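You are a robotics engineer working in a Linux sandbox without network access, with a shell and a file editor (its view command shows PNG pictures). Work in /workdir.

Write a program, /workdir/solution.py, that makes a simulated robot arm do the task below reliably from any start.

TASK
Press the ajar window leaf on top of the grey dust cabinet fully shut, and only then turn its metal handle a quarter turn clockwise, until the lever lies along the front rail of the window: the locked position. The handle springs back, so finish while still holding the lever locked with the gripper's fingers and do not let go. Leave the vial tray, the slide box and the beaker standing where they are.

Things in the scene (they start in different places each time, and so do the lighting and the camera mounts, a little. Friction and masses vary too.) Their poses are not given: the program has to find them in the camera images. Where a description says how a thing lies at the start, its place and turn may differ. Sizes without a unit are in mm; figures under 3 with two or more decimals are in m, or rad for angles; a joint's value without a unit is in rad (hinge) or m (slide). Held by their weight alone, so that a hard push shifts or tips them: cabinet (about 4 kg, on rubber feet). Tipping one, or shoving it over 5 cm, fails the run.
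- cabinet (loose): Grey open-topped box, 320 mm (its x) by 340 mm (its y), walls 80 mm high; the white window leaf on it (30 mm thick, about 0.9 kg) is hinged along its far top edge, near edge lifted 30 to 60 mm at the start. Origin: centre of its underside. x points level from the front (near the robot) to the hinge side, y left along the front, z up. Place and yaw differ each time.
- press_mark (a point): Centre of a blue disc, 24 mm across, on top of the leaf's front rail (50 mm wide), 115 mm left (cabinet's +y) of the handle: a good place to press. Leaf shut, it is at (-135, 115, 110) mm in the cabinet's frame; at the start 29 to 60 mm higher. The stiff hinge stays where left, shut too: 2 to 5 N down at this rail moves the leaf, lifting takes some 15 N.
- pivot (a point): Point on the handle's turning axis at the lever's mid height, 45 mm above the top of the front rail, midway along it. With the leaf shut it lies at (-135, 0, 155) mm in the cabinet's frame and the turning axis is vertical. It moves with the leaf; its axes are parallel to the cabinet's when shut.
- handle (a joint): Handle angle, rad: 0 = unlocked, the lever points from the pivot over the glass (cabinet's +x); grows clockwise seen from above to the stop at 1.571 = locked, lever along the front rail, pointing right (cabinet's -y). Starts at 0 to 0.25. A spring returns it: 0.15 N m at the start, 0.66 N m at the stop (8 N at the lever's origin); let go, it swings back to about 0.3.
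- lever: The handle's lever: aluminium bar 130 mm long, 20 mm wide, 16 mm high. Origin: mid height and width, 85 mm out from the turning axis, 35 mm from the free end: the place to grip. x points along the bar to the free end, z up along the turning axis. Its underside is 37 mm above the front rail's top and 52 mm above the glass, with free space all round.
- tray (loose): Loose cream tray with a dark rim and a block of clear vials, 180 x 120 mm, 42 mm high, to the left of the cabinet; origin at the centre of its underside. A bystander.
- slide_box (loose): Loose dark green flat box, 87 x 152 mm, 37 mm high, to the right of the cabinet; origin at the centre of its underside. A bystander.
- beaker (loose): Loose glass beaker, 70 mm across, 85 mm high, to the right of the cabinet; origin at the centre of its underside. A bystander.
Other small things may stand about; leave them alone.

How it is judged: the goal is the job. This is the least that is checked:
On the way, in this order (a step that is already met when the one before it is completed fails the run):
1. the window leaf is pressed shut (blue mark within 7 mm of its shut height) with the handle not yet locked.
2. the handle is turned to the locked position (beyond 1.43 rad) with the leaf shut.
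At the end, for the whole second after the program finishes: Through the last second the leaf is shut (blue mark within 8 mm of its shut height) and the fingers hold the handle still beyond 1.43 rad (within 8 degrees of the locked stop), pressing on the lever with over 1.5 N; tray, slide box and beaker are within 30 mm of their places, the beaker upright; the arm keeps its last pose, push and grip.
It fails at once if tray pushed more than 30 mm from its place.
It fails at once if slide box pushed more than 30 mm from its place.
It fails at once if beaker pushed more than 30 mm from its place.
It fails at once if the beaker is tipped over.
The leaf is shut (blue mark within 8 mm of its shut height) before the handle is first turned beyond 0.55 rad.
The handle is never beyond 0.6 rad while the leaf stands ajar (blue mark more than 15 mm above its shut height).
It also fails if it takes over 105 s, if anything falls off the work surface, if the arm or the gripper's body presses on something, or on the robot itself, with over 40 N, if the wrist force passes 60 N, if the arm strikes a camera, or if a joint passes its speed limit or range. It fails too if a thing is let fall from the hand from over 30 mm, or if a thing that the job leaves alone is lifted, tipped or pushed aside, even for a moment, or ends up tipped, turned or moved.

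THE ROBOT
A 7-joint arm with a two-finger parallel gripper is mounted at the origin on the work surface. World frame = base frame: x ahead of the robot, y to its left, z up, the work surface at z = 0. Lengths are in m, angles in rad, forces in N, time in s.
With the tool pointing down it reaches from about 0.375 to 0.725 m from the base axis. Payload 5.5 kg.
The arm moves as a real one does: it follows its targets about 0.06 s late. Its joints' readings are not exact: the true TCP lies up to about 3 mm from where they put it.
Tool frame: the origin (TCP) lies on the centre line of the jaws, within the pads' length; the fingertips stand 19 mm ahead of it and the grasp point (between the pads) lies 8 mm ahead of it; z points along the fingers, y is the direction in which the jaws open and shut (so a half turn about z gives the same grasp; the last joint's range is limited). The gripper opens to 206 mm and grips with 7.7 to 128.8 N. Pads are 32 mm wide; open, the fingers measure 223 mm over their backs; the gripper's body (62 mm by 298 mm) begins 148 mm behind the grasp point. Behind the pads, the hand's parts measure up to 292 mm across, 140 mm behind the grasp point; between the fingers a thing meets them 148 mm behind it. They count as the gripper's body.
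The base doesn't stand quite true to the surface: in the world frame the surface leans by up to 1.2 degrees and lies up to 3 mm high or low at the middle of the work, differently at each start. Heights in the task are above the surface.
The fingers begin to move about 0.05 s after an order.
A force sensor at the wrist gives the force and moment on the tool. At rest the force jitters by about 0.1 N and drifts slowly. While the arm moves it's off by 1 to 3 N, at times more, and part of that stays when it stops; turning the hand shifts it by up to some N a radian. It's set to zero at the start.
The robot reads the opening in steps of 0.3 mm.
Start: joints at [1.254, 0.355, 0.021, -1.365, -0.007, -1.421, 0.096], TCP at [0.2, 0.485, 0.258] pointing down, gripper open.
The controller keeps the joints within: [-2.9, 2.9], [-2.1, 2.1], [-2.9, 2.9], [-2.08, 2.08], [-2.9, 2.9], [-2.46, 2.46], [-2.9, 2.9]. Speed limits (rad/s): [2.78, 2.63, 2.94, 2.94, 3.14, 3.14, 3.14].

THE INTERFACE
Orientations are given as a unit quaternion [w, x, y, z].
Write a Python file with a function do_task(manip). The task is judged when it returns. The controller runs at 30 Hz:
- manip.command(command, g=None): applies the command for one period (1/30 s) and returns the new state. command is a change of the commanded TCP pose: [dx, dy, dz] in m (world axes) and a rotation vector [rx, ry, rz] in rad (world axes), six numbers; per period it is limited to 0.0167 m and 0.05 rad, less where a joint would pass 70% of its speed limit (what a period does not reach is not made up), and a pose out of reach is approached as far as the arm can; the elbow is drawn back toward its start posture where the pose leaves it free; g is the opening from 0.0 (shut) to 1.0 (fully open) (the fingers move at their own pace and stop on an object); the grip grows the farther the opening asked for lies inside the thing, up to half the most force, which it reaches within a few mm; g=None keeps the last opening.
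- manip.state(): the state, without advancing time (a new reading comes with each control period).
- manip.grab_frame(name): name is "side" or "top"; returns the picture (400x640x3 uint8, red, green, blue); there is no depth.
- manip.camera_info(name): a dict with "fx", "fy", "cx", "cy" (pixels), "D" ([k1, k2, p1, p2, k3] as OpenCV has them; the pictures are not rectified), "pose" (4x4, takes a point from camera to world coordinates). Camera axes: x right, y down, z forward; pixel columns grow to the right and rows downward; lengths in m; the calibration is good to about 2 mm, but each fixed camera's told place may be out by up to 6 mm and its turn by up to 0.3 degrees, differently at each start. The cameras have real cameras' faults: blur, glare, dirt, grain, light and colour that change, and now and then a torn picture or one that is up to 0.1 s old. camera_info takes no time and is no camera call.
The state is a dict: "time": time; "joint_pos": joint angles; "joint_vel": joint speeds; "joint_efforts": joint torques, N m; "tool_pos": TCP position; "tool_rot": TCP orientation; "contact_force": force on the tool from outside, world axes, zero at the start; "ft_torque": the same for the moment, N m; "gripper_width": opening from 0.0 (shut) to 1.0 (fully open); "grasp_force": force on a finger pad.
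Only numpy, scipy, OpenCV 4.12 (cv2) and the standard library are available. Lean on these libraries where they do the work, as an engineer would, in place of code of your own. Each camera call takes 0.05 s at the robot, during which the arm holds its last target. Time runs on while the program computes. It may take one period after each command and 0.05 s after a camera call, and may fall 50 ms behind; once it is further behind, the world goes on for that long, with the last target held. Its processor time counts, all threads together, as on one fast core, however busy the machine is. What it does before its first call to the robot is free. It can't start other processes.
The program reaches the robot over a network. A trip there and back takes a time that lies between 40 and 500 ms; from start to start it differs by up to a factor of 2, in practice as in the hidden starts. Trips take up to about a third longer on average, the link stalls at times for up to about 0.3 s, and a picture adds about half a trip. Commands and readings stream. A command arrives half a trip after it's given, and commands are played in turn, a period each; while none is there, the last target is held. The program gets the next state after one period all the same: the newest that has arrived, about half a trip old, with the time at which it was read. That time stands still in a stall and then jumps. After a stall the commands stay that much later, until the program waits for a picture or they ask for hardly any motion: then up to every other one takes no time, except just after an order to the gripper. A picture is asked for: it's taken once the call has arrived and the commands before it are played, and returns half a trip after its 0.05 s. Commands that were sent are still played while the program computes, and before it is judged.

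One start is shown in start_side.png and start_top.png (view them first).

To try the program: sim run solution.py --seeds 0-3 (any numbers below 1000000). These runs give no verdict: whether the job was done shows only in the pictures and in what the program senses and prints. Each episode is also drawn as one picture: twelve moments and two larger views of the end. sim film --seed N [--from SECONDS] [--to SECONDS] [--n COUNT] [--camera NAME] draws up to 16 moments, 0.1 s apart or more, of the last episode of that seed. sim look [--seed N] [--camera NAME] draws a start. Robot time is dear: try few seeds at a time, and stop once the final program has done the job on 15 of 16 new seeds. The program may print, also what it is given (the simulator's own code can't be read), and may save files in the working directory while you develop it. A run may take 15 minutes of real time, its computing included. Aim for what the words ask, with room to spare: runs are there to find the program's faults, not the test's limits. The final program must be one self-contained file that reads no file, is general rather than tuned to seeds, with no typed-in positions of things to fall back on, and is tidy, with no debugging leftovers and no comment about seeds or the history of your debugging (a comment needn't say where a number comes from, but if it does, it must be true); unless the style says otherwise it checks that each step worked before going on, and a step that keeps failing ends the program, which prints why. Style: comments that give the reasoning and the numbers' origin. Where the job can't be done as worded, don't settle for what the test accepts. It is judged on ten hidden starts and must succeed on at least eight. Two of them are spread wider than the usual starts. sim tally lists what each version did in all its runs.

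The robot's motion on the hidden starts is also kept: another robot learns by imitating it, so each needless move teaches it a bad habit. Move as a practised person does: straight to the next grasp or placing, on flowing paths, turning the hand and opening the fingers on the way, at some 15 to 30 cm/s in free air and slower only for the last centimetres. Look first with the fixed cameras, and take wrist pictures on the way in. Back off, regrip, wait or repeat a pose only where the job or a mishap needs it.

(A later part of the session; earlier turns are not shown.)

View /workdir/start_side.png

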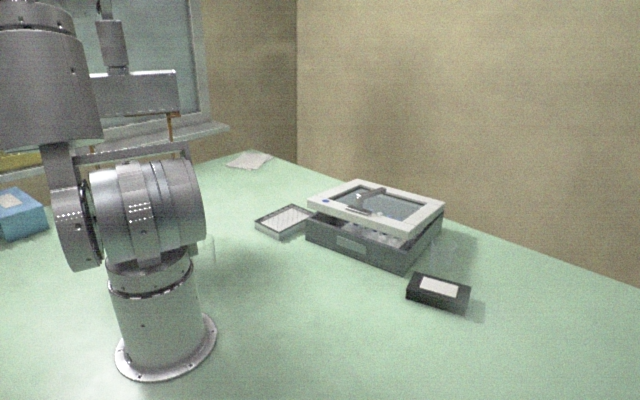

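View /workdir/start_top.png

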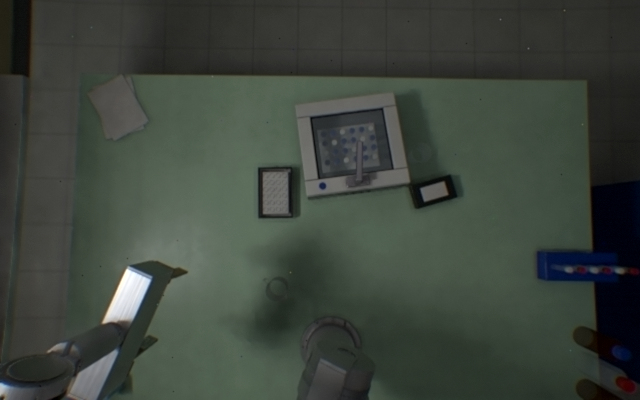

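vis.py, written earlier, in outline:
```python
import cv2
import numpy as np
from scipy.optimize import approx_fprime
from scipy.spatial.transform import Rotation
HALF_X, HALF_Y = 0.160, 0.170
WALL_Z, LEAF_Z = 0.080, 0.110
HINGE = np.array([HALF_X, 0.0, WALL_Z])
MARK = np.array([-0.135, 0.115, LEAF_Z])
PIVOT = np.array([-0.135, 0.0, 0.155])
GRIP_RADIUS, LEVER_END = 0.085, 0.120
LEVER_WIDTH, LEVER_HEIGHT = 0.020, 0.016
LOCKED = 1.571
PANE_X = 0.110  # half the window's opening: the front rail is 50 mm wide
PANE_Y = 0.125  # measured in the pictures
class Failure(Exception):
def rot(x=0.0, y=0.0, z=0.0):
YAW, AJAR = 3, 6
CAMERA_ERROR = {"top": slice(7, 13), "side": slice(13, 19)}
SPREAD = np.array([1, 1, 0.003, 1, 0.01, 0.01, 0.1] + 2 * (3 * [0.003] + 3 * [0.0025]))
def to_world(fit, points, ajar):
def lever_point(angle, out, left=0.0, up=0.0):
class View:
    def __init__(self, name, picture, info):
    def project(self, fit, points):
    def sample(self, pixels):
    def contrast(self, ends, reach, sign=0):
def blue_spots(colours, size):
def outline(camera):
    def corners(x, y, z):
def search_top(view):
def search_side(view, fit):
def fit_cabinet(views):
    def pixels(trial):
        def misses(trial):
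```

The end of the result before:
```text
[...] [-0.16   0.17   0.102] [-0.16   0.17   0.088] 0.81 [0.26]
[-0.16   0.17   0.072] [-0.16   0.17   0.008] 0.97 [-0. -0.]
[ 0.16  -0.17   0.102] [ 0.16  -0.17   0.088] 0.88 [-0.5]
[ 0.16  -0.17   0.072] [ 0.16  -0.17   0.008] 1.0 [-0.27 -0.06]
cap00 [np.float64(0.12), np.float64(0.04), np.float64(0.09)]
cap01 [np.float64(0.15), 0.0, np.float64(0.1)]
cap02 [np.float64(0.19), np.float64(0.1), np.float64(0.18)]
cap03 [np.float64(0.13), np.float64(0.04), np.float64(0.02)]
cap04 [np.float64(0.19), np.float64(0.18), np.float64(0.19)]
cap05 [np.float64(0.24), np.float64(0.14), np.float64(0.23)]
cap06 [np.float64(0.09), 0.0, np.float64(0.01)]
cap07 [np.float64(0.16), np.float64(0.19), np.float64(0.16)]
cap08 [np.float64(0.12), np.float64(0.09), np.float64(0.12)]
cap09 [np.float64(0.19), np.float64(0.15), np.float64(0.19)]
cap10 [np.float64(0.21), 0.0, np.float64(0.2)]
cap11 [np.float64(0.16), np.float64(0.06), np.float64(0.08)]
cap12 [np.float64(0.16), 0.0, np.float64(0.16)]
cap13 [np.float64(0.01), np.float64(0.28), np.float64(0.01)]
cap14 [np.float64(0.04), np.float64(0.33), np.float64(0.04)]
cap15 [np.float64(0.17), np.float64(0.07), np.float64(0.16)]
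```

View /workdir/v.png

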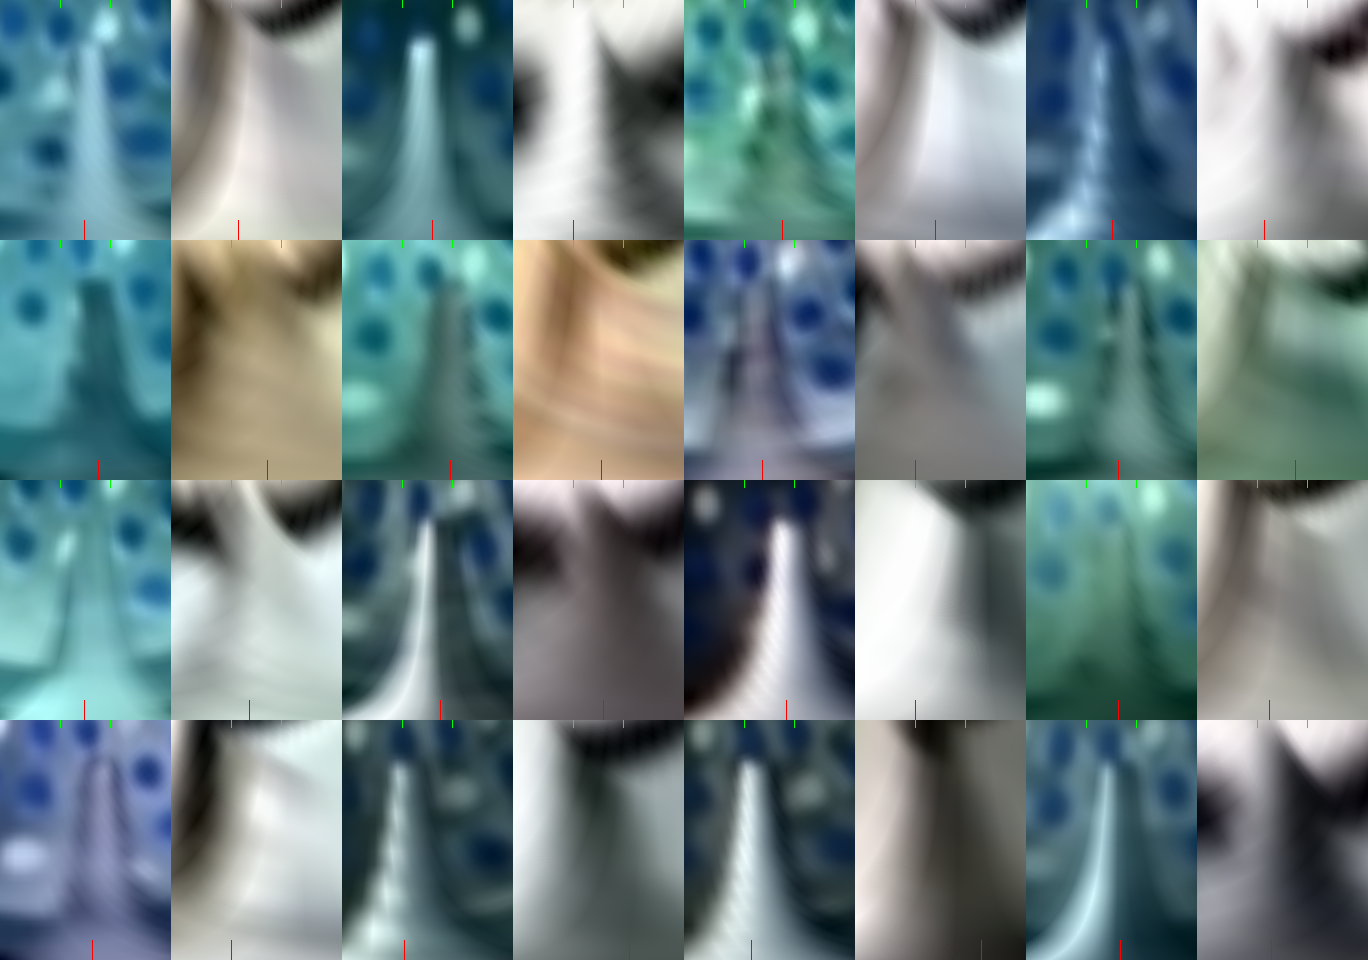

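```bash
cd /workdir; mkdir -p logs; cp vis.py exp.py; cat >> exp.py <<'E'

import pickle,time
def do_task(m):
    cv2.setNumThreads(1)
    V=[View(c,m.grab_frame(c),m.camera_info(c)) for c in ('top','side')]
    fit,ex=fit_cabinet(V); h=fit_handle(V[:1],fit); print(fit.round(3),ex,h)
    s=m.state(); S=dict(p=np.array(s['tool_pos']),R=Rotation.from_quat(np.roll(s['tool_rot'],-1)),s=s); log=[]
    down=lambda yaw: Rotation.from_matrix(rot(fit[4],fit[5])@rot(z=fit[3]+yaw)@rot(np.pi))
    def step(p,R,g,ph):
        S['s']=m.command(np.r_[p-S['p'],(R*S['R'].inv()).as_rotvec()],g); S['p']=p;S['R']=R
        log.append((ph,p,R.as_quat(),g,S['s'])); return S['s']
    def move(p,R,T,g,ph):
        p0,R0=S['p'],S['R']; n=int(T*30)
        for i in range(1,n+1):
            u=i/n; u=u*u*(3-2*u); step(p0+(p-p0)*u,Rotation.from_rotvec((R*R0.inv()).as_rotvec()*u)*R0,g,ph)
    hold=lambda T,g,ph: move(S['p'],S['R'],T,g,ph)
    up=np.array([0,0,1.])
    move(to_world(fit,MARK,fit[6])+.039*up,down(0),2.5,0,'go'); hold(.8,0,'h')
    move(to_world(fit,MARK,0)+.029*up,down(0),1.5,0,'push'); hold(.8,0,'h')
    f0=S['s']['contact_force'][2]
    for i in range(200):
        s=step(S['p']-up*.003/30,S['R'],0,'creep')
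        if s['contact_force'][2]>14: break
    hold(1,0,'h'); print('shut z',S['s']['tool_pos'][2]-.019,to_world(fit,MARK,0))
    move(S['p']+.075*up,down(-h),1,.3,'lift')
    gp=lambda a:to_world(fit,lever_point(a,GRIP_RADIUS,0,.006),0)
    move(gp(h)+.04*up,down(-h),1,.3,'over'); move(gp(h),down(-h),.7,.3,'down'); hold(.5,.3,'h')
    for w in (.024,.021,.020,.019,.018,.017): hold(1,w/.206,'g%d'%(w*1000))
    g=.019/.206; hold(.6,g,'g19')
    for i in range(1,91):
        u=i/90; a=h+(1.45-h)*u*u*(3-2*u); step(gp(a),down(-a),g,'turn')
    hold(.8,g,'h')
    while a<1.66:
        a+=.04/30; s=step(gp(a),down(-a),g,'lock')
        if np.linalg.norm(s['contact_force'][:2])>22: break
    hold(1,g,'h')
    pickle.dump((fit,h,log),open('/workdir/logs/exp_%d.pkl'%(fit[0]*1e4),'wb'))
E
sim run exp.py --seeds 0-1; ls logs pics
cat > pl.py <<'E'
import pickle,sys,numpy as np
from vis import *
np.set_printoptions(linewidth=200,suppress=True,precision=1,floatmode='fixed')
fit,h,log=pickle.load(open(sys.argv[1],'rb'))
for i,(ph,p,q,g,s) in enumerate(log):
    if i%6: continue
    R=Rotation.from_quat(np.roll(s['tool_rot'],-1)); Rc=Rotation.from_quat(q)
    a=lambda R:fit[3]-np.arctan2(*R.as_matrix()[1::-1,0])
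    print(i,ph,'%.2f'%s['time'],p*1e3,(s['tool_pos']-p)*1e3,'a %.3f %.3f'%(a(Rc),a(R)),'F',R.inv().apply(s['contact_force']),'Mz %.2f'%s['ft_torque'][2],'w %.1f gf %.1f'%(s['gripper_width']*206,s['grasp_force']))
E
python3 pl.py $(ls logs/exp* | head -1)
```

```text
seed 0: ran (27.53 s, 0.17 s of it while the program computed)
  peaks (forces smoothed over 0.04 s; joint_speed as a share of its limit): {'wrist_N': 48.07, 'joint_speed': 0.24}
  printed:
    [ 0.556 -0.143 -0.003 -0.245  0.007  0.003  0.192  0.001  0.     0.
     -0.     0.     0.    -0.001 -0.     0.003  0.001 -0.002  0.   ] [np.float64(0.972972972972973), np.float64(0.8518518518518519)] 0.12000000000000002
    shut z 0.1110636917077988 [4.52916057e-01 2.67930594e-04 1.08114264e-01]
seed 1: ran (33.49 s, 0.07 s of it while the program computed)
  peaks (forces smoothed over 0.04 s; joint_speed as a share of its limit): {'wrist_N': 48.51, 'joint_speed': 0.2}
  printed:
    [ 0.717  0.06  -0.005  0.227 -0.002  0.011  0.119  0.002 -0.002  0.002
     -0.002 -0.002 -0.    -0.002  0.002  0.003  0.003 -0.002  0.002] [np.float64(0.8648648648648649), np.float64(0.8703703703703703)] 0.15000000000000005
    shut z 0.1075070640807649 [0.56131389 0.14206051 0.10629499]
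seed 0 drawn, picture: /workdir/pics/film_18_0.png
seed 1 drawn, picture: /workdir/pics/film_18_1.png
2 run
logs:
exp_5556.pkl
exp_7174.pkl

pics:
film_18_0.png
film_18_1.png
look_1.png
0 go 1.36 [200.4 484.7 257.1] [-0.1  0.3  0.0] a -1.423 -1.424 F [-0.1 -0.0  0.1] Mz 0.01 w 206.0 gf 0.0
6 go 1.60 [206.7 473.0 255.8] [-6.5 11.9  1.3] a -1.389 -1.424 F [ 0.1 -0.1  0.3] Mz -0.00 w 206.0 gf 0.0
12 go 1.80 [221.3 446.0 252.8] [-21.0  38.9   4.3] a -1.311 -1.424 F [ 0.0  0.1 -0.0] Mz -0.00 w 206.0 gf 0.0
18 go 1.97 [242.5 406.9 248.4] [-41.7  76.1   8.5] a -1.196 -1.419 F [ 0.7 -0.7 -0.0] Mz 0.01 w 180.3 gf 0.0
24 go 2.18 [268.6 358.5 243.0] [-55.2 100.5  11.1] a -1.055 -1.350 F [ 0.3 -1.1  0.5] Mz 0.00 w 125.2 gf 0.0
30 go 2.35 [298.1 303.8 236.9] [-68.5 125.8  14.5] a -0.895 -1.265 F [0.7 0.5 0.3] Mz -0.00 w 82.4 gf 0.0
36 go 2.55 [329.4 245.9 230.5] [-76.5 140.1  16.1] a -0.726 -1.138 F [0.7 0.9 0.1] Mz -0.01 w 31.3 gf 0.0
42 go 2.77 [360.9 187.8 224.0] [-77.0 139.6  16.1] a -0.557 -0.968 F [2.3 2.2 1.7] Mz -0.01 w 0.5 gf 0.0
48 go 3.00 [390.8 132.4 217.8] [-81.9 151.6  17.5] a -0.395 -0.836 F [ 1.1 -0.5 -1.0] Mz -0.02 w 0.5 gf 0.0
54 go 3.14 [417.6  82.7 212.3] [-86.4 160.0  18.4] a -0.250 -0.716 F [2.5 3.5 0.1] Mz -0.03 w 0.5 gf 0.0
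60 go 3.39 [439.8  41.8 207.8] [-69.9 126.5  16.8] a -0.130 -0.498 F [ 2.5  4.5 -0.8] Mz -0.04 w 0.5 gf 0.0
66 go 3.60 [455.5  12.6 204.5] [-57.5  98.8  12.2] a -0.045 -0.333 F [3.4 4.5 1.5] Mz -0.05 w 0.5 gf 0.0
72 go 3.74 [463.3  -1.8 202.9] [-46.4  79.4  10.3] a -0.003 -0.233 F [4.7 5.6 0.1] Mz -0.06 w 0.5 gf 0.0
78 h 3.95 [463.9  -2.8 202.8] [-24.6  39.8   5.9] a -0.000 -0.116 F [5.5 4.1 0.6] Mz -0.06 w 0.5 gf 0.0
84 h 4.18 [463.9  -2.8 202.8] [-6.6  5.0  3.3] a -0.000 -0.019 F [7.1 6.6 0.1] Mz -0.07 w 0.5 gf 0.0
90 h 4.35 [463.9  -2.8 202.8] [ 0.3 -1.5  1.5] a -0.000 0.006 F [6.9 5.9 0.3] Mz -0.08 w 0.5 gf 0.0
96 h 4.58 [463.9  -2.8 202.8] [ 2.1  2.5 -0.3] a -0.000 -0.002 F [6.3 4.3 0.2] Mz -0.07 w 0.5 gf 0.0
102 push 4.78 [463.6  -2.8 201.3] [1.1 1.3 1.5] a -0.000 -0.001 F [5.8 4.9 0.3] Mz -0.06 w 0.5 gf 0.0
108 push 4.92 [462.5  -2.4 194.5] [1.5 0.3 8.6] a -0.000 -0.000 F [ 6.1  4.5 -0.1] Mz -0.06 w 0.5 gf 0.0
114 push 5.17 [460.7  -1.9 183.8] [ 2.8 -0.5 19.4] a -0.000 0.000 F [5.9 4.9 0.0] Mz -0.07 w 0.5 gf 0.0
120 push 5.40 [458.6  -1.3 171.0] [ 3.6 -1.0 29.2] a -0.000 0.000 F [5.7 4.3 0.1] Mz -0.08 w 0.5 gf 0.0
126 push 5.56 [456.4  -0.7 158.2] [ 5.2 -1.3 35.4] a -0.000 0.000 F [ 6.2  4.5 -0.6] Mz -0.07 w 0.5 gf 0.0
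132 push 5.79 [454.6  -0.2 147.0] [ 5.0 -1.1 34.3] a -0.000 0.000 F [ 3.2  5.6 -4.8] Mz -0.05 w 0.5 gf 1.8
138 push 6.00 [453.3   0.2 139.4] [ 4.8 -0.8 29.3] a -0.000 0.000 F [ 3.3  4.3 -4.9] Mz -0.06 w 0.5 gf 1.9
144 h 6.18 [452.9   0.3 137.1] [ 3.0 -0.2 18.4] a -0.000 0.000 F [ 2.6  3.9 -4.2] Mz -0.07 w 0.5 gf 1.8
150 h 6.39 [452.9   0.3 137.1] [1.2 0.3 7.2] a -0.000 -0.000 F [ 3.3  3.1 -3.3] Mz -0.08 w 0.5 gf 1.7
156 h 6.53 [452.9   0.3 137.1] [0.5 0.5 2.4] a -0.000 -0.000 F [ 3.6  2.7 -3.2] Mz -0.10 w 0.5 gf 1.6
162 h 6.80 [452.9   0.3 137.1] [ 0.3  0.3 -0.4] a -0.000 -0.000 F [ 3.7  2.3 -3.4] Mz -0.09 w 0.5 gf 1.6
168 creep 7.00 [452.9   0.3 137.0] [ 0.1  0.2 -1.2] a -0.000 0.000 F [ 6.6  1.7 -2.6] Mz -0.11 w 0.5 gf 1.4
174 creep 7.18 [452.9   0.3 136.4] [-0.3 -0.2  0.1] a -0.000 0.000 F [ 5.6  4.5 -0.2] Mz -0.07 w 0.5 gf 0.0
180 creep 7.39 [452.9   0.3 135.8] [0.1 0.2 1.6] a -0.000 0.000 F [ 6.0  4.6 -0.3] Mz -0.07 w 0.5 gf 0.0
186 creep 7.55 [452.9   0.3 135.2] [-0.0  0.3  2.2] a -0.000 0.000 F [ 6.0  4.5 -0.2] Mz -0.07 w 0.5 gf 0.0
192 creep 7.80 [452.9   0.3 134.6] [0.0 0.3 1.9] a -0.000 0.000 F [6.3 4.2 0.1] Mz -0.07 w 0.5 gf 0.0
198 creep 7.98 [452.9   0.3 134.0] [0.2 0.3 2.0] a -0.000 0.000 F [6.2 4.6 0.2] Mz -0.06 w 0.5 gf 0.0
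204 creep 8.20 [452.9   0.3 133.4] [0.1 0.4 2.1] a -0.000 0.000 F [ 5.2  4.4 -3.1] Mz -0.06 w 0.5 gf 1.5
210 creep 8.35 [452.9   0.3 132.8] [0.1 0.4 2.2] a -0.000 0.000 F [ 4.8  4.6 -3.4] Mz -0.07 w 0.5 gf 1.5
216 creep 8.58 [452.9   0.3 132.2] [0.0 0.4 2.0] a -0.000 0.000 F [ 4.2  4.0 -3.1] Mz -0.07 w 0.5 gf 1.5
222 creep 8.80 [452.9   0.3 131.6] [-0.0  0.4  1.9] a -0.000 0.000 F [ 3.6  4.1 -3.2] Mz -0.06 w 0.5 gf 1.6
228 creep 8.97 [452.9   0.3 131.0] [-0.1  0.4  2.0] a -0.000 0.000 F [ 2.6  4.1 -3.5] Mz -0.07 w 0.5 gf 1.6
234 creep 9.17 [452.9   0.3 130.4] [0.0 0.4 2.1] a -0.000 0.000 F [ 2.6  4.1 -3.3] Mz -0.07 w 0.5 gf 1.6
240 creep 9.38 [452.9   0.3 129.8] [0.1 0.3 2.0] a -0.000 0.000 F [ 2.7  3.9 -3.3] Mz -0.06 w 0.5 gf 1.6
246 creep 9.58 [452.9   0.3 129.2] [0.1 0.3 2.0] a -0.000 0.000 F [ 2.8  4.3 -3.2] Mz -0.06 w 0.5 gf 1.6
252 creep 9.79 [452.9   0.3 128.6] [0.1 0.3 2.0] a -0.000 0.000 F [ 2.6  4.3 -3.3] Mz -0.05 w 0.5 gf 1.6
258 creep 9.99 [452.9   0.3 128.0] [0.2 0.3 2.4] a -0.000 0.000 F [ -0.2   4.0 -14.6] Mz -0.05 w 0.5 gf 7.2
264 h 10.20 [452.9   0.3 128.0] [0.2 0.3 2.2] a -0.000 0.000 F [ -3.4   3.7 -27.9] Mz -0.05 w 0.5 gf 13.9
270 h 10.38 [452.9   0.3 128.0] [0.2 0.4 2.1] a -0.000 -0.000 F [ -6.5   3.3 -39.2] Mz -0.05 w 0.5 gf 19.5
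276 h 10.57 [452.9   0.3 128.0] [0.2 0.4 2.0] a -0.000 -0.000 F [ -8.4   3.2 -45.7] Mz -0.03 w 0.5 gf 22.8
282 h 10.80 [452.9   0.3 128.0] [0.2 0.4 2.0] a -0.000 -0.000 F [ -8.1   3.1 -45.0] Mz -0.03 w 0.5 gf 22.5
288 h 10.95 [452.9   0.3 128.0] [0.2 0.4 2.0] a -0.000 -0.000 F [ -8.1   3.1 -45.1] Mz -0.03 w 0.5 gf 22.5
294 lift 11.18 [452.9   0.3 135.8] [ 0.2  0.4 -5.8] a 0.012 -0.000 F [ -8.2   3.3 -44.9] Mz -0.03 w 0.5 gf 22.5
300 lift 11.38 [452.9   0.3 154.4] [  0.2   0.4 -24.4] a 0.042 -0.000 F [ -8.1   3.4 -44.9] Mz -0.03 w 0.5 gf 22.5
306 lift 11.59 [452.9   0.3 176.6] [  0.6  -0.2 -46.3] a 0.078 0.001 F [  6.1   7.9 -12.3] Mz -0.07 w 9.1 gf 6.0
312 lift 11.80 [452.9   0.3 195.2] [ -2.2  -0.0 -56.3] a 0.108 0.023 F [5.1 4.7 0.9] Mz -0.08 w 56.4 gf 0.0
318 lift 11.97 [452.9   0.3 203.0] [  1.4   0.3 -44.2] a 0.120 0.050 F [6.8 4.6 0.3] Mz -0.08 w 61.5 gf 0.0
324 over 12.18 [458.3 -14.5 202.5] [ -4.2  15.0 -19.1] a 0.120 0.088 F [ 6.8  4.5 -0.5] Mz -0.08 w 61.8 gf 0.0
330 over 12.39 [471.1 -49.8 201.2] [-17.1  50.3  -0.9] a 0.120 0.114 F [ 6.3  4.3 -0.3] Mz -0.08 w 61.8 gf 0.0
336 over 12.59 [486.4 -91.9 199.7] [-32.6  91.8   4.6] a 0.120 0.119 F [5.6 3.1 0.7] Mz -0.08 w 61.8 gf 0.0
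342 over 12.78 [ 499.2 -127.2  198.5] [-38.2 107.9   6.6] a 0.120 0.110 F [ 5.0  3.8 -0.4] Mz -0.08 w 61.8 gf 0.0
348 over 12.99 [ 504.5 -142.0  198.0] [-28.0  80.4   5.4] a 0.120 0.112 F [ 6.8  5.1 -0.0] Mz -0.07 w 61.8 gf 0.0
354 down 13.18 [ 504.5 -142.0  190.0] [-15.0  38.3  12.2] a 0.120 0.120 F [ 7.1  4.7 -0.5] Mz -0.07 w 61.8 gf 0.0
360 down 13.32 [ 504.5 -142.0  173.7] [-6.0 10.3 27.8] a 0.120 0.125 F [8.1 5.9 0.2] Mz -0.07 w 61.8 gf 0.0
366 down 13.57 [ 504.5 -142.0  160.2] [ 0.9 -2.8 39.1] a 0.120 0.123 F [ 7.1  5.1 -1.0] Mz -0.08 w 61.8 gf 0.0
372 h 13.78 [ 504.5 -142.0  158.0] [ 0.4  0.3 31.1] a 0.120 0.119 F [ 6.8  4.6 -1.2] Mz -0.08 w 61.8 gf 0.0
378 h 13.97 [ 504.5 -142.0  158.0] [-1.0  1.9 12.1] a 0.120 0.118 F [ 5.7  4.7 -0.9] Mz -0.07 w 61.8 gf 0.0
384 h 14.20 [ 504.5 -142.0  158.0] [-0.8  1.4 -0.5] a 0.120 0.119 F [6.8 4.5 0.8] Mz -0.07 w 61.8 gf 0.0
390 g24 14.37 [ 504.5 -142.0  158.0] [-0.4  1.6 -1.0] a 0.120 0.119 F [ 6.5  4.6 -0.2] Mz -0.07 w 61.8 gf 0.0
396 g24 14.60 [ 504.5 -142.0  158.0] [ 0.5  1.4 -1.3] a 0.120 0.120 F [6.8 4.3 0.1] Mz -0.08 w 61.8 gf 0.0
402 g24 14.79 [ 504.5 -142.0  158.0] [ 0.2  0.7 -0.4] a 0.120 0.120 F [6.7 4.8 0.1] Mz -0.08 w 53.2 gf 0.0
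408 g24 14.99 [ 504.5 -142.0  158.0] [0.1 0.3 0.3] a 0.120 0.120 F [7.6 5.6 1.1] Mz -0.05 w 24.9 gf 0.6
414 g24 15.18 [ 504.5 -142.0  158.0] [0.2 0.3 0.3] a 0.120 0.120 F [6.8 5.6 0.2] Mz -0.07 w 24.1 gf 0.6
420 g21 15.39 [ 504.5 -142.0  158.0] [0.2 0.3 0.4] a 0.120 0.120 F [6.9 5.8 1.1] Mz -0.06 w 24.1 gf 0.6
426 g21 15.55 [ 504.5 -142.0  158.0] [0.2 0.4 0.4] a 0.120 0.120 F [7.1 5.9 1.4] Mz -0.05 w 24.1 gf 0.6
432 g21 15.78 [ 504.5 -142.0  158.0] [0.2 0.3 0.4] a 0.120 0.120 F [7.4 5.7 1.2] Mz -0.05 w 21.9 gf 0.9
438 g21 15.99 [ 504.5 -142.0  158.0] [0.2 0.1 0.4] a 0.120 0.119 F [7.5 7.5 2.0] Mz 0.29 w 21.4 gf 15.7
444 g21 16.15 [ 504.5 -142.0  158.0] [0.2 0.1 0.4] a 0.120 0.120 F [7.8 8.0 2.4] Mz 0.31 w 21.4 gf 15.9
450 g20 16.40 [ 504.5 -142.0  158.0] [0.2 0.1 0.4] a 0.120 0.120 F [8.0 8.8 2.8] Mz 0.31 w 21.4 gf 16.1
456 g20 16.58 [ 504.5 -142.0  158.0] [0.2 0.1 0.4] a 0.120 0.120 F [8.3 9.2 2.8] Mz 0.32 w 21.4 gf 16.1
462 g20 16.79 [ 504.5 -142.0  158.0] [ 0.1 -0.1  0.4] a 0.120 0.120 F [ 8.7 11.5  4.4] Mz 0.67 w 20.9 gf 36.4
468 g20 16.99 [ 504.5 -142.0  158.0] [ 0.0 -0.2  0.4] a 0.120 0.119 F [ 9.5 11.2  4.1] Mz 0.64 w 20.9 gf 37.3
474 g20 17.17 [ 504.5 -142.0  158.0] [ 0.0 -0.2  0.4] a 0.120 0.119 F [ 8.3 11.4  3.8] Mz 0.63 w 20.9 gf 37.4
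480 g19 17.38 [ 504.5 -142.0  158.0] [ 0.0 -0.2  0.4] a 0.120 0.119 F [ 8.9 11.1  3.7] Mz 0.64 w 20.9 gf 37.4
486 g19 17.59 [ 504.5 -142.0  158.0] [ 0.0 -0.2  0.4] a 0.120 0.119 F [ 8.8 10.9  3.6] Mz 0.64 w 20.9 gf 37.4
492 g19 17.77 [ 504.5 -142.0  158.0] [-0.0 -0.4  0.4] a 0.120 0.119 F [ 8.6 14.1  4.8] Mz 0.90 w 20.6 gf 59.1
498 g19 17.99 [ 504.5 -142.0  158.0] [-0.1 -0.7  0.4] a 0.120 0.119 F [ 9.7 13.0  4.6] Mz 0.82 w 20.6 gf 61.7
504 g19 18.17 [ 504.5 -142.0  158.0] [-0.1 -0.7  0.5] a 0.120 0.119 F [ 9.9 13.0  5.1] Mz 0.82 w 20.6 gf 61.7
510 g18 18.38 [ 504.5 -142.0  158.0] [-0.1 -0.7  0.4] a 0.120 0.119 F [ 8.9 13.0  3.9] Mz 0.82 w 20.6 gf 61.7
516 g18 18.52 [ 504.5 -142.0  158.0] [-0.1 -0.7  0.4] a 0.120 0.119 F [ 9.2 13.3  4.5] Mz 0.83 w 20.6 gf 61.7
522 g18 18.77 [ 504.5 -142.0  158.0] [-0.1 -0.7  0.4] a 0.120 0.119 F [ 8.9 13.3  4.4] Mz 0.83 w 20.3 gf 62.9
528 g18 19.00 [ 504.5 -142.0  158.0] [-0.1 -0.7  0.4] a 0.120 0.119 F [ 9.1 13.6  4.2] Mz 0.84 w 20.3 gf 62.9
534 g18 19.18 [ 504.5 -142.0  158.0] [-0.1 -0.7  0.4] a 0.120 0.119 F [ 9.1 13.5  4.2] Mz 0.83 w 20.3 gf 62.9
540 g17 19.35 [ 504.5 -142.0  158.0] [-0.1 -0.7  0.4] a 0.120 0.119 F [ 9.1 13.2  4.4] Mz 0.83 w 20.3 gf 62.9
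546 g17 19.52 [ 504.5 -142.0  158.0] [-0.1 -0.7  0.4] a 0.120 0.119 F [ 9.4 13.5  4.4] Mz 0.83 w 20.3 gf 62.9
552 g17 19.77 [ 504.5 -142.0  158.0] [-0.1 -0.7  0.4] a 0.120 0.119 F [ 9.2 13.2  4.3] Mz 0.83 w 20.3 gf 62.9
558 g17 19.98 [ 504.5 -142.0  158.0] [-0.1 -0.7  0.4] a 0.120 0.119 F [ 9.0 13.4  4.4] Mz 0.83 w 20.3 gf 62.9
564 g17 20.20 [ 504.5 -142.0  158.0] [-0.1 -0.7  0.4] a 0.120 0.119 F [ 9.3 13.3  4.2] Mz 0.83 w 20.3 gf 62.9
570 g19 20.35 [ 504.5 -142.0  158.0] [-0.1 -0.7  0.4] a 0.120 0.119 F [ 9.1 13.1  4.4] Mz 0.84 w 20.3 gf 62.9
576 g19 20.58 [ 504.5 -142.0  158.0] [-0.1 -0.7  0.4] a 0.120 0.119 F [ 9.0 13.1  4.4] Mz 0.83 w 20.3 gf 62.9
582 g19 20.76 [ 504.5 -142.0  158.0] [-0.1 -0.7  0.4] a 0.120 0.119 F [ 9.4 13.2  4.3] Mz 0.83 w 20.6 gf 61.7
588 turn 20.99 [ 504.0 -143.3  157.9] [0.4 0.6 0.4] a 0.137 0.119 F [ 9.1 13.2  4.4] Mz 0.81 w 20.6 gf 61.7
594 turn 21.18 [ 502.4 -147.1  157.9] [2.0 4.4 0.5] a 0.185 0.119 F [ 9.0 13.3  4.3] Mz 0.82 w 20.6 gf 61.7
600 turn 21.40 [ 499.6 -152.7  157.9] [4.8 9.8 0.5] a 0.258 0.123 F [ 9.2 14.2  4.3] Mz 0.96 w 20.6 gf 63.2
606 turn 21.60 [ 495.4 -159.5  157.9] [ 8.7 16.0  0.6] a 0.353 0.149 F [ 8.7 13.8  6.9] Mz 0.97 w 20.6 gf 63.0
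612 turn 21.79 [ 489.6 -167.1  157.8] [12.3 19.5  1.0] a 0.465 0.208 F [ 9.9  7.0 20.7] Mz 0.42 w 20.3 gf 56.5
618 turn 21.95 [ 482.3 -174.6  157.8] [16.9 22.2  1.6] a 0.588 0.273 F [12.3  4.9 22.6] Mz 0.12 w 20.3 gf 52.7
624 turn 22.15 [ 473.6 -181.5  157.8] [21.8 23.0  1.7] a 0.719 0.358 F [11.7  5.4 22.5] Mz 0.29 w 20.3 gf 55.4
630 turn 22.40 [ 464.0 -187.3  157.7] [24.3 18.8  2.1] a 0.851 0.502 F [10.2  6.4 17.6] Mz 0.45 w 20.3 gf 57.2
636 turn 22.58 [ 453.8 -191.7  157.7] [30.3 18.5  1.9] a 0.982 0.566 F [9.6 4.3 5.8] Mz 0.22 w 20.3 gf 55.5
642 turn 22.79 [ 443.7 -194.6  157.7] [33.0 15.0  0.8] a 1.105 0.684 F [ 8.7  6.5 -4.0] Mz 0.55 w 20.3 gf 57.7
648 turn 22.99 [ 434.4 -196.2  157.8] [32.3  9.5 -0.1] a 1.217 0.819 F [  4.7   5.9 -13.4] Mz 0.54 w 20.3 gf 58.1
654 turn 23.19 [ 426.3 -196.6  157.8] [29.6  4.3 -0.2] a 1.312 0.954 F [  3.9   4.1 -15.1] Mz 0.43 w 20.3 gf 56.8
660 turn 23.40 [ 420.1 -196.5  157.8] [25.3  0.4 -0.2] a 1.385 1.085 F [  6.8   3.5 -13.9] Mz 0.57 w 20.3 gf 58.6
666 turn 23.60 [ 416.0 -196.2  157.8] [19.6 -2.2 -0.2] a 1.433 1.198 F [  9.5   3.0 -12.2] Mz 0.67 w 20.3 gf 59.8
672 turn 23.77 [ 414.6 -196.0  157.8] [13.5 -3.3 -0.2] a 1.450 1.285 F [ 11.1   3.4 -11.5] Mz 0.73 w 20.3 gf 60.6
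678 h 24.00 [ 414.6 -196.0  157.8] [ 5.7 -3.6 -0.1] a 1.450 1.375 F [14.7  3.6 -9.8] Mz 0.80 w 20.3 gf 61.4
684 h 24.06 [ 414.6 -196.0  157.8] [ 4.1 -3.5 -0.1] a 1.450 1.393 F [16.0  3.7 -9.1] Mz 0.85 w 20.6 gf 62.0
690 h 24.40 [ 414.6 -196.0  157.8] [-1.0 -2.5  0.1] a 1.450 1.454 F [22.8  2.4 -2.1] Mz 0.82 w 20.6 gf 61.1
696 h 24.59 [ 414.6 -196.0  157.8] [-1.1 -2.4  0.1] a 1.450 1.455 F [24.7  3.7 -4.0] Mz 0.75 w 20.3 gf 60.8
702 h 24.80 [ 414.5 -196.0  157.8] [-1.0 -2.4  0.1] a 1.451 1.455 F [24.2  3.5 -4.1] Mz 0.77 w 20.3 gf 60.9
708 h 24.98 [ 414.5 -196.0  157.8] [-1.0 -2.4  0.1] a 1.451 1.455 F [24.6  3.4 -3.8] Mz 0.77 w 20.3 gf 60.9
714 h 25.20 [ 414.5 -196.0  157.8] [-1.0 -2.4  0.0] a 1.451 1.455 F [24.6  3.4 -3.9] Mz 0.77 w 20.3 gf 60.9
720 h 25.38 [ 414.5 -196.0  157.8] [-1.0 -2.4  0.1] a 1.451 1.456 F [24.7  2.8 -3.2] Mz 0.84 w 20.6 gf 61.7
726 h 25.56 [ 414.5 -196.0  157.8] [-1.0 -2.4  0.1] a 1.451 1.456 F [24.6  3.1 -3.2] Mz 0.83 w 20.6 gf 61.7
```

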